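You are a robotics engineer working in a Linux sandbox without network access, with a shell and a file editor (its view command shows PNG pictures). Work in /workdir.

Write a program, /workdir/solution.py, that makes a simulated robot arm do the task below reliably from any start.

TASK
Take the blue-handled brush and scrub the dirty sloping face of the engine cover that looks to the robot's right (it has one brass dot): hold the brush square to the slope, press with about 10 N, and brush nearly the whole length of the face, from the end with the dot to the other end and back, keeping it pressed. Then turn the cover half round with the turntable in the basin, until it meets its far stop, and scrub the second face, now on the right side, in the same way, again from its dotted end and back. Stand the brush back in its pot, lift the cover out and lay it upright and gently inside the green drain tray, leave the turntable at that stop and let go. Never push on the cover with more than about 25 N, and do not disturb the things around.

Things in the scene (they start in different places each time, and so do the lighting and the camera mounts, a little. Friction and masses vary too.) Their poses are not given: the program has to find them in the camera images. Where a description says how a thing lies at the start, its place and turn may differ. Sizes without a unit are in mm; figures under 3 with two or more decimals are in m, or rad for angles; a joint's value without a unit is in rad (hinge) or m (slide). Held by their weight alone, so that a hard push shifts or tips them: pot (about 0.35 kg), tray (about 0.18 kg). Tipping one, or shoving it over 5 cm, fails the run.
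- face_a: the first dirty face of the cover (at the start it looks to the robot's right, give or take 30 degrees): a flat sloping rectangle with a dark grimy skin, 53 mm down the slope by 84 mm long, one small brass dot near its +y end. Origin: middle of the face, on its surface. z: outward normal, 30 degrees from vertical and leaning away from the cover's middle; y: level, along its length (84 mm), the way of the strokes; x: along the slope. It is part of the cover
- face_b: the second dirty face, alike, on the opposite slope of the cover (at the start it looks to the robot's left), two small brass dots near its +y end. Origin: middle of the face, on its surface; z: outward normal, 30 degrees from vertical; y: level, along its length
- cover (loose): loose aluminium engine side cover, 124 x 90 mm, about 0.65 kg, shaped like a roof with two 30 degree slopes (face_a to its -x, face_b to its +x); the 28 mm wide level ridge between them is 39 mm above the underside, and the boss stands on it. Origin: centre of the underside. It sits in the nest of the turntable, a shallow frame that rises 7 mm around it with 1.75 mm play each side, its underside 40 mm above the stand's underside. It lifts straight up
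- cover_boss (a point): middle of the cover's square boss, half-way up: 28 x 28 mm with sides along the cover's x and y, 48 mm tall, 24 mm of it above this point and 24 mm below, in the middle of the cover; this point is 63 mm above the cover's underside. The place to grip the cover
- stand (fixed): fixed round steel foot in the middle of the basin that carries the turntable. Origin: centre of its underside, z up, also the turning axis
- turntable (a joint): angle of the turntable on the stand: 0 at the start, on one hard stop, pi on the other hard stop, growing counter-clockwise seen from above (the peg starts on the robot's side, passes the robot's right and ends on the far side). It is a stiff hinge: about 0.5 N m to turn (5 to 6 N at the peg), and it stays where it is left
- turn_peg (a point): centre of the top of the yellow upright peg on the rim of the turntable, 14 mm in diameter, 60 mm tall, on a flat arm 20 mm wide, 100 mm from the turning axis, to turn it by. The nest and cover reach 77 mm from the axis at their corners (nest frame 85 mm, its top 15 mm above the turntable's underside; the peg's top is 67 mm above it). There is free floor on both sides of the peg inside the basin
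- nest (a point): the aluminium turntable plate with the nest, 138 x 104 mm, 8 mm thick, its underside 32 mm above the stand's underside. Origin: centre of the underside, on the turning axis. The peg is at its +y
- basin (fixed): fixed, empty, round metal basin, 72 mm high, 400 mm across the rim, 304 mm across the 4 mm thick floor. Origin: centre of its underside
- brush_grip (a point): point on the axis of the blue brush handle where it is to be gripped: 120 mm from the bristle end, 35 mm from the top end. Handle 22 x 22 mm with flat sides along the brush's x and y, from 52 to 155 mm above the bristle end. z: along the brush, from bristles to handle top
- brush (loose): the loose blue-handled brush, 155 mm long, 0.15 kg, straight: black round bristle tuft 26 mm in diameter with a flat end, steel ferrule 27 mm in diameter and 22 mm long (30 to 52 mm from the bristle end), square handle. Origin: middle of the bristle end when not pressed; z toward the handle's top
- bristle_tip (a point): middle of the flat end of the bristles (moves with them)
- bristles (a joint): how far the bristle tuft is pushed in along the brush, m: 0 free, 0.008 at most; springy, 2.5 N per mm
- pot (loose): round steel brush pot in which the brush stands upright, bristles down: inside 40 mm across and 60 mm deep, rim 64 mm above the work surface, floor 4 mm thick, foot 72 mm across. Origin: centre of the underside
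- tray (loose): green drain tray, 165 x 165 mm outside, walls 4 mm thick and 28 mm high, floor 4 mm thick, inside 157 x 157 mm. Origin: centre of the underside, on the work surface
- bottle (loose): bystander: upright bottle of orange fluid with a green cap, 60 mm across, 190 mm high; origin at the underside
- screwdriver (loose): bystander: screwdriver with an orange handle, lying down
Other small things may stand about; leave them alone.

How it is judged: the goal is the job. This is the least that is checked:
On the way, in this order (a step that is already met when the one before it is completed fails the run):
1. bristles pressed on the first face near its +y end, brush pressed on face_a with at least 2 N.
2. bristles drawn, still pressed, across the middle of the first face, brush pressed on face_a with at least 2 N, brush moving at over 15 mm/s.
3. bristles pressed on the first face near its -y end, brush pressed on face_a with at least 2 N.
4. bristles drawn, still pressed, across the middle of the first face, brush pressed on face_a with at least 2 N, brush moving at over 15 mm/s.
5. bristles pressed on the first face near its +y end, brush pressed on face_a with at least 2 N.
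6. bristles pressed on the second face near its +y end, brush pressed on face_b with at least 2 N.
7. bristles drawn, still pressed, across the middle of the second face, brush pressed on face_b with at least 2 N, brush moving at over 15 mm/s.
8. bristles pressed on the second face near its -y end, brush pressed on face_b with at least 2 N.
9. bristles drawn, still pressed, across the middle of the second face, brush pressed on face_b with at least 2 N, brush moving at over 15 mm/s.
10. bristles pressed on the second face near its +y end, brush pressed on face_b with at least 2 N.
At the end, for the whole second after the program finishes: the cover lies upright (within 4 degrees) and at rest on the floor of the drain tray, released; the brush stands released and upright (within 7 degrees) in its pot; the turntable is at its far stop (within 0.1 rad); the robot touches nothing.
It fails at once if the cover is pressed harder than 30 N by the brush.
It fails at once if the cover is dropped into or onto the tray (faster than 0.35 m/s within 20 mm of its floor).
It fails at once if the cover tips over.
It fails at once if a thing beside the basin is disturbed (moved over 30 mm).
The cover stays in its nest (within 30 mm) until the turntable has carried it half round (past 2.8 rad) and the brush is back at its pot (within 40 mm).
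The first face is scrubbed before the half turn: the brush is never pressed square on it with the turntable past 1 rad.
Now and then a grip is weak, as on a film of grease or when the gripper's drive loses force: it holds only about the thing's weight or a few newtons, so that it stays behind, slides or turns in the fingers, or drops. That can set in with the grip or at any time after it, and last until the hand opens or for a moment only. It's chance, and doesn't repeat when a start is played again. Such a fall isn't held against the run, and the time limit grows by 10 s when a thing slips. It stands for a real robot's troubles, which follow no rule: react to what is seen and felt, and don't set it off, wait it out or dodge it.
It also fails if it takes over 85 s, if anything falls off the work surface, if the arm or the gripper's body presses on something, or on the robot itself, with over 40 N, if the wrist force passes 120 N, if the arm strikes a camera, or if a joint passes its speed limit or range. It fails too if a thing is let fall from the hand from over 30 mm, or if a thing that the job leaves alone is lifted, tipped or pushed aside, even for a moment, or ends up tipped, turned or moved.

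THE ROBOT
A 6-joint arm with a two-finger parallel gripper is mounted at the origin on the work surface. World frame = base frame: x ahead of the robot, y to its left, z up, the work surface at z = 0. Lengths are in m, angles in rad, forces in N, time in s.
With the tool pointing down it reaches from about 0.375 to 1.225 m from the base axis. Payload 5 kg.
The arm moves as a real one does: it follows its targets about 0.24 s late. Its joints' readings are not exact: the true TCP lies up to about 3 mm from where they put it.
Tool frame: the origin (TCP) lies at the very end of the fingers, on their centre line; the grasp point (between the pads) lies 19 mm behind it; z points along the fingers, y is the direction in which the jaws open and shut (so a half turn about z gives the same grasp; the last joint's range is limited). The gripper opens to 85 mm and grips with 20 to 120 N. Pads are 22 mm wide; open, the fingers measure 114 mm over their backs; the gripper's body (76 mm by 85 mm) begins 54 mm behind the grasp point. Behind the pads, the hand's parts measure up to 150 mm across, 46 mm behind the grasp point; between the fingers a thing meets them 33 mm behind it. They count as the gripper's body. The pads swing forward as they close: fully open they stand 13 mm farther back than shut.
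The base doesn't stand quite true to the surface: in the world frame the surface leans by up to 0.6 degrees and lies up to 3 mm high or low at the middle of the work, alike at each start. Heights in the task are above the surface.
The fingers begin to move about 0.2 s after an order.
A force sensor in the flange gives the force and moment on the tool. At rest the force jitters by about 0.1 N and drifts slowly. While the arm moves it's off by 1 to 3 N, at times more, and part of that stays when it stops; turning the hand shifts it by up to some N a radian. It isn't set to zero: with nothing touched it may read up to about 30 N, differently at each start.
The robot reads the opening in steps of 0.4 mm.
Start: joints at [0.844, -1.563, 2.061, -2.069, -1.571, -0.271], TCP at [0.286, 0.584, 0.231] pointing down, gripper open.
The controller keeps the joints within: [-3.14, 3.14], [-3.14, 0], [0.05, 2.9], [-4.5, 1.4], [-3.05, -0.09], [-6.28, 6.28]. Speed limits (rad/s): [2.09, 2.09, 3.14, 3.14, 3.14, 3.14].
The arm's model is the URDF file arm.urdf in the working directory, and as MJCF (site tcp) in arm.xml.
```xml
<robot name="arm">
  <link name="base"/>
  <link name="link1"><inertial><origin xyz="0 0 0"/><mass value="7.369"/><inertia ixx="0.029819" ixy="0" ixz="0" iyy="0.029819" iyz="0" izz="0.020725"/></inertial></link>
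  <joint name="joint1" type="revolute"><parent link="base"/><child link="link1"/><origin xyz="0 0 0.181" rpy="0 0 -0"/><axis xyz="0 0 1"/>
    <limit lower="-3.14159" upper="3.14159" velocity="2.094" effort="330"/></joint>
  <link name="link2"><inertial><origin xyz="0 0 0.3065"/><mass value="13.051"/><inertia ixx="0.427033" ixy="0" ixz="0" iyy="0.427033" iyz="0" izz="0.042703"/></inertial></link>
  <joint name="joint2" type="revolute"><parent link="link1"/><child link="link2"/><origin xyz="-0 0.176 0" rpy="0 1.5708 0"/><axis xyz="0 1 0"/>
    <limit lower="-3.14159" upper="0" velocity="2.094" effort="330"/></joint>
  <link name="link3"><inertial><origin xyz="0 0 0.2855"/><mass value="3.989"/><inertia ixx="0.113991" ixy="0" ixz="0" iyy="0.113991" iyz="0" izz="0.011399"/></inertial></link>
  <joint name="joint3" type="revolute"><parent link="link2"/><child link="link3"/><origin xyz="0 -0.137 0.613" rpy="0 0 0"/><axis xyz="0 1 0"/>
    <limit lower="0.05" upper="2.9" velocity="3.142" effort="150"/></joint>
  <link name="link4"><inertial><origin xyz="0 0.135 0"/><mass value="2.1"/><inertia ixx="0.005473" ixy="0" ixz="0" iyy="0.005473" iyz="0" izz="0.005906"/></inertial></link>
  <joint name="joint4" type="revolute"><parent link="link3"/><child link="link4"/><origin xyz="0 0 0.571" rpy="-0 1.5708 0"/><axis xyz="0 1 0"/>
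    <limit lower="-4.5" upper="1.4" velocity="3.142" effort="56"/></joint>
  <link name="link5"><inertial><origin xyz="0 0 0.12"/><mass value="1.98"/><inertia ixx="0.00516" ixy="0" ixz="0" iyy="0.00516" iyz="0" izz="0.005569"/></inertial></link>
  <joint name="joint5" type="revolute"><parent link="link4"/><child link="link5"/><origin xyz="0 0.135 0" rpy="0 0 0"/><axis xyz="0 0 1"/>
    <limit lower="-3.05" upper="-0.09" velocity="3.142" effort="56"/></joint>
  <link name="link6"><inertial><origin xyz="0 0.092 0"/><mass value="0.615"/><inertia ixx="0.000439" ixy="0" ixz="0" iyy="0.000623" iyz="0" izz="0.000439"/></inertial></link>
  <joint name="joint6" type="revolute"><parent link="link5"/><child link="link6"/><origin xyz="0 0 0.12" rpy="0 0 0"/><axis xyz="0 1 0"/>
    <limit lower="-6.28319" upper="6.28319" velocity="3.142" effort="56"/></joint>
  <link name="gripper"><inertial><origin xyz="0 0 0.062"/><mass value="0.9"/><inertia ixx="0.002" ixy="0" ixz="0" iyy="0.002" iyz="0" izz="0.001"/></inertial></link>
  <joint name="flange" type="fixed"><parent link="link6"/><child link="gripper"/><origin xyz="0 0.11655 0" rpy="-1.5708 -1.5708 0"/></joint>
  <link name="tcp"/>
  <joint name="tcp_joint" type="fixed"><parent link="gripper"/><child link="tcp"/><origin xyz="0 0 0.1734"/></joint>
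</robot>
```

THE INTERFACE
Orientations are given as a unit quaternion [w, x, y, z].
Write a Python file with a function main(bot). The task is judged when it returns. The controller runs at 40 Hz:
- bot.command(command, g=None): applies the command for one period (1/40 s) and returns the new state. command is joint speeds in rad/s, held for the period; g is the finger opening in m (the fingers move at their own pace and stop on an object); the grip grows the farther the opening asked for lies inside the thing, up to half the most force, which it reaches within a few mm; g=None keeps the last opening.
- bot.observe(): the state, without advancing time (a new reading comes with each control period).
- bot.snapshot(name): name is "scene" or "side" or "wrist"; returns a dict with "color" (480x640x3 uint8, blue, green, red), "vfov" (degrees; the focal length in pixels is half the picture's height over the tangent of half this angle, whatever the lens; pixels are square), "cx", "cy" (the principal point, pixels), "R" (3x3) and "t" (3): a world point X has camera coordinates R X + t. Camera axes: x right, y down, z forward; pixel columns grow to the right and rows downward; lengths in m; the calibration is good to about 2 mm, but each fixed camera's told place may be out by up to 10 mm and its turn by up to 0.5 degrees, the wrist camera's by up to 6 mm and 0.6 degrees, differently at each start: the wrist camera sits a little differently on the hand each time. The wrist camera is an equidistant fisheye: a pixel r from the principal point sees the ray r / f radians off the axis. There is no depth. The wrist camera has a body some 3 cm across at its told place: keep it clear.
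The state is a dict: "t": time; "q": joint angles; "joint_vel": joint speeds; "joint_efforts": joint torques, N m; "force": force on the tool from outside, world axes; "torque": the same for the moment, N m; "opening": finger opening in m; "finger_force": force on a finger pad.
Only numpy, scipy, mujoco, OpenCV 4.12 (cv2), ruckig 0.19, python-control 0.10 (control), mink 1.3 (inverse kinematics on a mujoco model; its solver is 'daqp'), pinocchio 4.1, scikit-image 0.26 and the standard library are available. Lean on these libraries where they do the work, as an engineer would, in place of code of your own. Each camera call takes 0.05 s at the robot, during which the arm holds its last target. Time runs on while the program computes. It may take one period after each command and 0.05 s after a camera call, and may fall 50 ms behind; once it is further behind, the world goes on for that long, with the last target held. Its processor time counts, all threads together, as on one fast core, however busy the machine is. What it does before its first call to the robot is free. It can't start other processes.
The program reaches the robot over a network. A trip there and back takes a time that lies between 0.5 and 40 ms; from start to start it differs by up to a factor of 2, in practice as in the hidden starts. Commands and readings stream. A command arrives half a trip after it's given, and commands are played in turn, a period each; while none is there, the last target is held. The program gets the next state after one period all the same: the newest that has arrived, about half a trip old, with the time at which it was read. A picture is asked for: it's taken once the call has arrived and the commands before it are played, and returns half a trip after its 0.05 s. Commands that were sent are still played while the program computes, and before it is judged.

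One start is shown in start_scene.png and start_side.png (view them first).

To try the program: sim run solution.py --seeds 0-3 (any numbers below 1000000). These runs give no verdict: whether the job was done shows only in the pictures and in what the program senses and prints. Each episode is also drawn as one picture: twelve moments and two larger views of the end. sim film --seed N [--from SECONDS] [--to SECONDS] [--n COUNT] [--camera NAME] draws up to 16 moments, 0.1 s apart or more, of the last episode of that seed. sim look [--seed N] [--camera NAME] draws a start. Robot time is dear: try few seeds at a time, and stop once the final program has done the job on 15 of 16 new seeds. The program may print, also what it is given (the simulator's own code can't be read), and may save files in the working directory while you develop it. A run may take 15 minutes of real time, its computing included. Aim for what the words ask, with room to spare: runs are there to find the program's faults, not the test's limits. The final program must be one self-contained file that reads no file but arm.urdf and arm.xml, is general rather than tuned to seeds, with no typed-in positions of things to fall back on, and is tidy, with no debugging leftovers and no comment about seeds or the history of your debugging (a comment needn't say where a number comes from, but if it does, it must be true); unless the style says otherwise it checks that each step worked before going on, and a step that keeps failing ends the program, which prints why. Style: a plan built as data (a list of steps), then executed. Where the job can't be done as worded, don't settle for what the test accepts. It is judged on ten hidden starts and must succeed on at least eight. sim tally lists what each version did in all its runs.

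View /workdir/start_scene.png

View /workdir/start_side.png

```bash
cd /workdir; ls -la; cat arm.xml; sim --help; nproc; python3 -V
```

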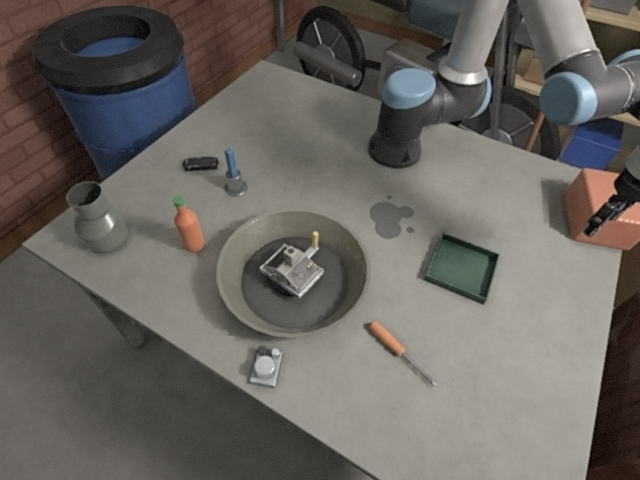

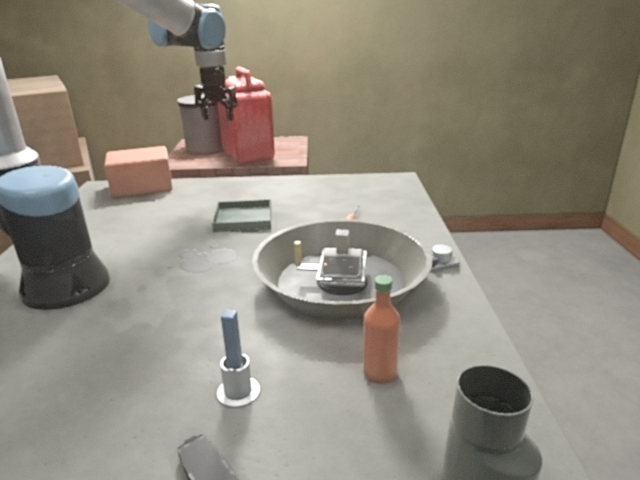

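```text
total 764
drwxr-xr-x  3 agent agent   4096 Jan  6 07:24 .
drwxr-xr-x 23 root  root    4096 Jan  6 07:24 ..
-rw-r--r--  1 agent agent   2861 Jan  1  1970 arm.urdf
-rw-r--r--  1 agent agent   1916 Jan  1  1970 arm.xml
drwxr-xr-x  2 agent agent   4096 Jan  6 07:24 pics
-rw-r--r--  1 agent agent 398100 Jan  1  1970 start_scene.png
-rw-r--r--  1 agent agent 356986 Jan  1  1970 start_side.png
<mujoco model="arm">
  <compiler angle="radian" eulerseq="XYZ"/>
  <worldbody>
    <body name="link1" pos="0 0 0.181" euler="0 0 -0">
      <joint name="joint1" axis="0 0 1" range="-3.14159 3.14159" armature="7.38"/>
      <inertial pos="0 0 0" mass="7.369" fullinertia="0.029819 0.029819 0.020725 0 0 0"/>
      <body name="link2" pos="-0 0.176 0" euler="0 1.5708 0">
        <joint name="joint2" axis="0 1 0" range="-3.14159 0" armature="7.38"/>
        <inertial pos="0 0 0.3065" mass="13.051" fullinertia="0.427033 0.427033 0.042703 0 0 0"/>
        <body name="link3" pos="0 -0.137 0.613" euler="0 0 0">
          <joint name="joint3" axis="0 1 0" range="0.05 2.9" armature="2.77"/>
          <inertial pos="0 0 0.2855" mass="3.989" fullinertia="0.113991 0.113991 0.011399 0 0 0"/>
          <body name="link4" pos="0 0 0.571" euler="-0 1.5708 0">
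            <joint name="joint4" axis="0 1 0" range="-4.5 1.4" armature="0.847"/>
            <inertial pos="0 0.135 0" mass="2.1" fullinertia="0.005473 0.005473 0.005906 0 0 0"/>
            <body name="link5" pos="0 0.135 0" euler="0 0 0">
              <joint name="joint5" axis="0 0 1" range="-3.05 -0.09" armature="0.839"/>
              <inertial pos="0 0 0.12" mass="1.98" fullinertia="0.00516 0.00516 0.005569 0 0 0"/>
              <body name="link6" pos="0 0 0.12" euler="0 0 0">
                <joint name="joint6" axis="0 1 0" range="-6.28319 6.28319" armature="0.833"/>
                <inertial pos="0 0.092 0" mass="0.615" fullinertia="0.000439 0.000623 0.000439 0 0 0"/>
                <body name="gripper" pos="0 0.11655 0" euler="-1.5708 -1.5708 0">
                  <inertial pos="0 0 0.062" mass="0.9" diaginertia="0.002 0.002 0.001"/>
                  <site name="tcp" pos="0 0 0.1734"/>
                </body>
              </body>
            </body>
          </body>
        </body>
      </body>
    </body>
  </worldbody>
</mujoco>usage: sim [-h] {run,look,film,tally} ...

positional arguments:
  {run,look,film,tally}

options:
  -h, --help            show this help message and exit
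4
Python 3.13.15
```

```bash
cd /workdir; sim run --help; sim look --help; sim film --help; sim tally; ls pics; for s in 0 1 2 3 4 5; do sim look --seed $s; done; ls pics
```

```text
usage: sim run [-h] [--seeds SEEDS] [--film] program

positional arguments:
  program

options:
  -h, --help     show this help message and exit
  --seeds SEEDS
  --film
usage: sim look [-h] [--seed SEED] [--camera CAMERA]

options:
  -h, --help       show this help message and exit
  --seed SEED
  --camera CAMERA
usage: sim film [-h] [--seed SEED] [--from START] [--to STOP] [--n N]
                [--camera CAMERA]

options:
  -h, --help       show this help message and exit
  --seed SEED
  --from START
  --to STOP
  --n N
  --camera CAMERA
no runs yet
picture: /workdir/pics/look_1.png
picture: /workdir/pics/look_2.png
picture: /workdir/pics/look_3.png
picture: /workdir/pics/look_4.png
picture: /workdir/pics/look_5.png
picture: /workdir/pics/look_6.png
look_1.png
look_2.png
look_3.png
look_4.png
look_5.png
look_6.png
```

```bash
cd /workdir; python3 -c "
import cv2,numpy as np
ims=[cv2.imread(f'pics/look_{i}.png') for i in range(1,7)]
print([i.shape for i in ims])
cv2.imwrite('m.png',np.vstack([np.hstack(ims[:3]),np.hstack(ims[3:])]) if ims[0].shape[1]<700 else np.vstack(ims[:3]))
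"
```

View /workdir/m.png

```text
[(480, 640, 3), (480, 640, 3), (480, 640, 3), (480, 640, 3), (480, 640, 3), (480, 640, 3)]
```

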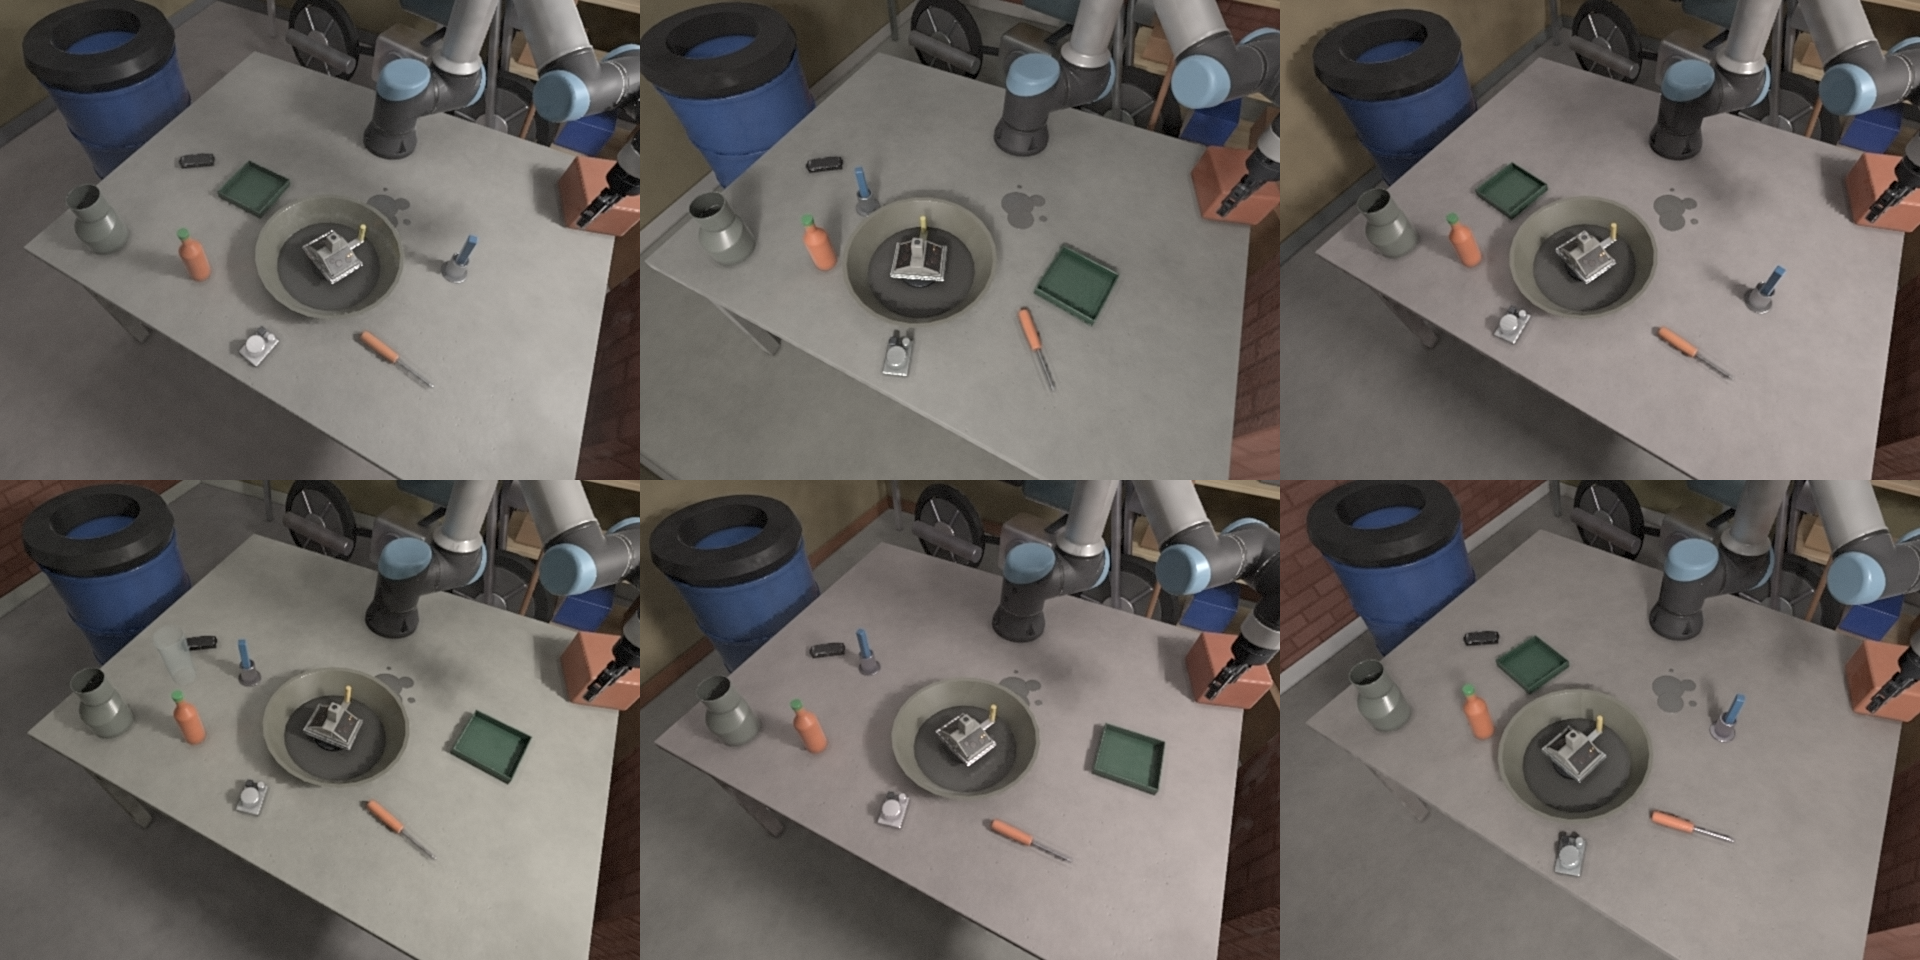

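```bash
cd /workdir; mkdir -p d; cat > p0.py <<'E'
import numpy as np, pickle, cv2, time
def main(bot):
    s=bot.observe(); print(s)
    out={n:bot.snapshot(n) for n in ("scene","side","wrist")}
    out['s']=bot.observe()
    for n in ("scene","side","wrist"):
        print(n,{k:v for k,v in out[n].items() if k!='color'})
        cv2.imwrite(f'd/p0_{n}.png',out[n]['color'])
    pickle.dump(out,open('d/p0.pkl','wb'))
E
sim run p0.py --seeds 0
```

View /workdir/d/p0_wrist.png

```text
seed 0: ran (1.52 s)
  peaks (forces smoothed over 0.04 s; joint_speed as a share of its limit): {'wrist_N': 0.03, 'joint_speed': 0.0}
  printed:
    {'t': 0.0, 'q': array([ 0.84397869, -1.56331168,  2.06124052, -2.06879184, -1.5708005 ,
           -0.27105515]), 'joint_vel': array([ 0.00190326, -0.00086066, -0.00298549, -0.00204016, -0.00143992,
           -0.00048894]), 'joint_efforts': array([-1.59701487e-01, -4.21826894e+01, -4.13740170e+01, -4.10762184e+00,
           -1.93226473e-02,  2.60835693e-03]), 'force': array([ 2.79743388,  5.19994972, -8.69864251]), 'torque': array([ 0.12206742, -0.15855074, -0.05454617]), 'finger_force': 0.0, 'opening': 0.0855}
    scene {'vfov': 62.039370026560796, 'cx': 310.8659506156429, 'cy': 242.1061090077703, 'R': array([[-0.48877312,  0.87223048,  0.01774309],
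           [ 0.71257562,  0.41087565, -0.56869779],
           [-0.50332575, -0.2653209 , -0.82235516]]), 't': array([ 0.27147514, -0.35160504,  1.42864148])}
    side {'vfov': 50.71494046392863, 'cx': 320.0560210588366, 'cy': 240.88434993053556, 'R': array([[ 0.99983514,  0.01779411,  0.00361538],
           [ 0.01071413, -0.41739703, -0.90866106],
           [-0.01465976,  0.90854999, -0.41751886]]), 't': array([-0.58243747,  0.07538382,  1.19878694])}
    wrist {'vfov': 63.19785320157955, 'cx': 325.7272413579686, 'cy': 235.43304324981105, 'R': array([[ 8.97672253e-01, -4.40663726e-01, -8.50758003e-05],
           [-4.24919035e-01, -8.65649992e-01,  2.64752534e-01],
           [-1.16740484e-01, -2.37624854e-01, -9.64316384e-01]]), 't': array([-0.00976422,  0.59198527,  0.55138985])}
1 run
```

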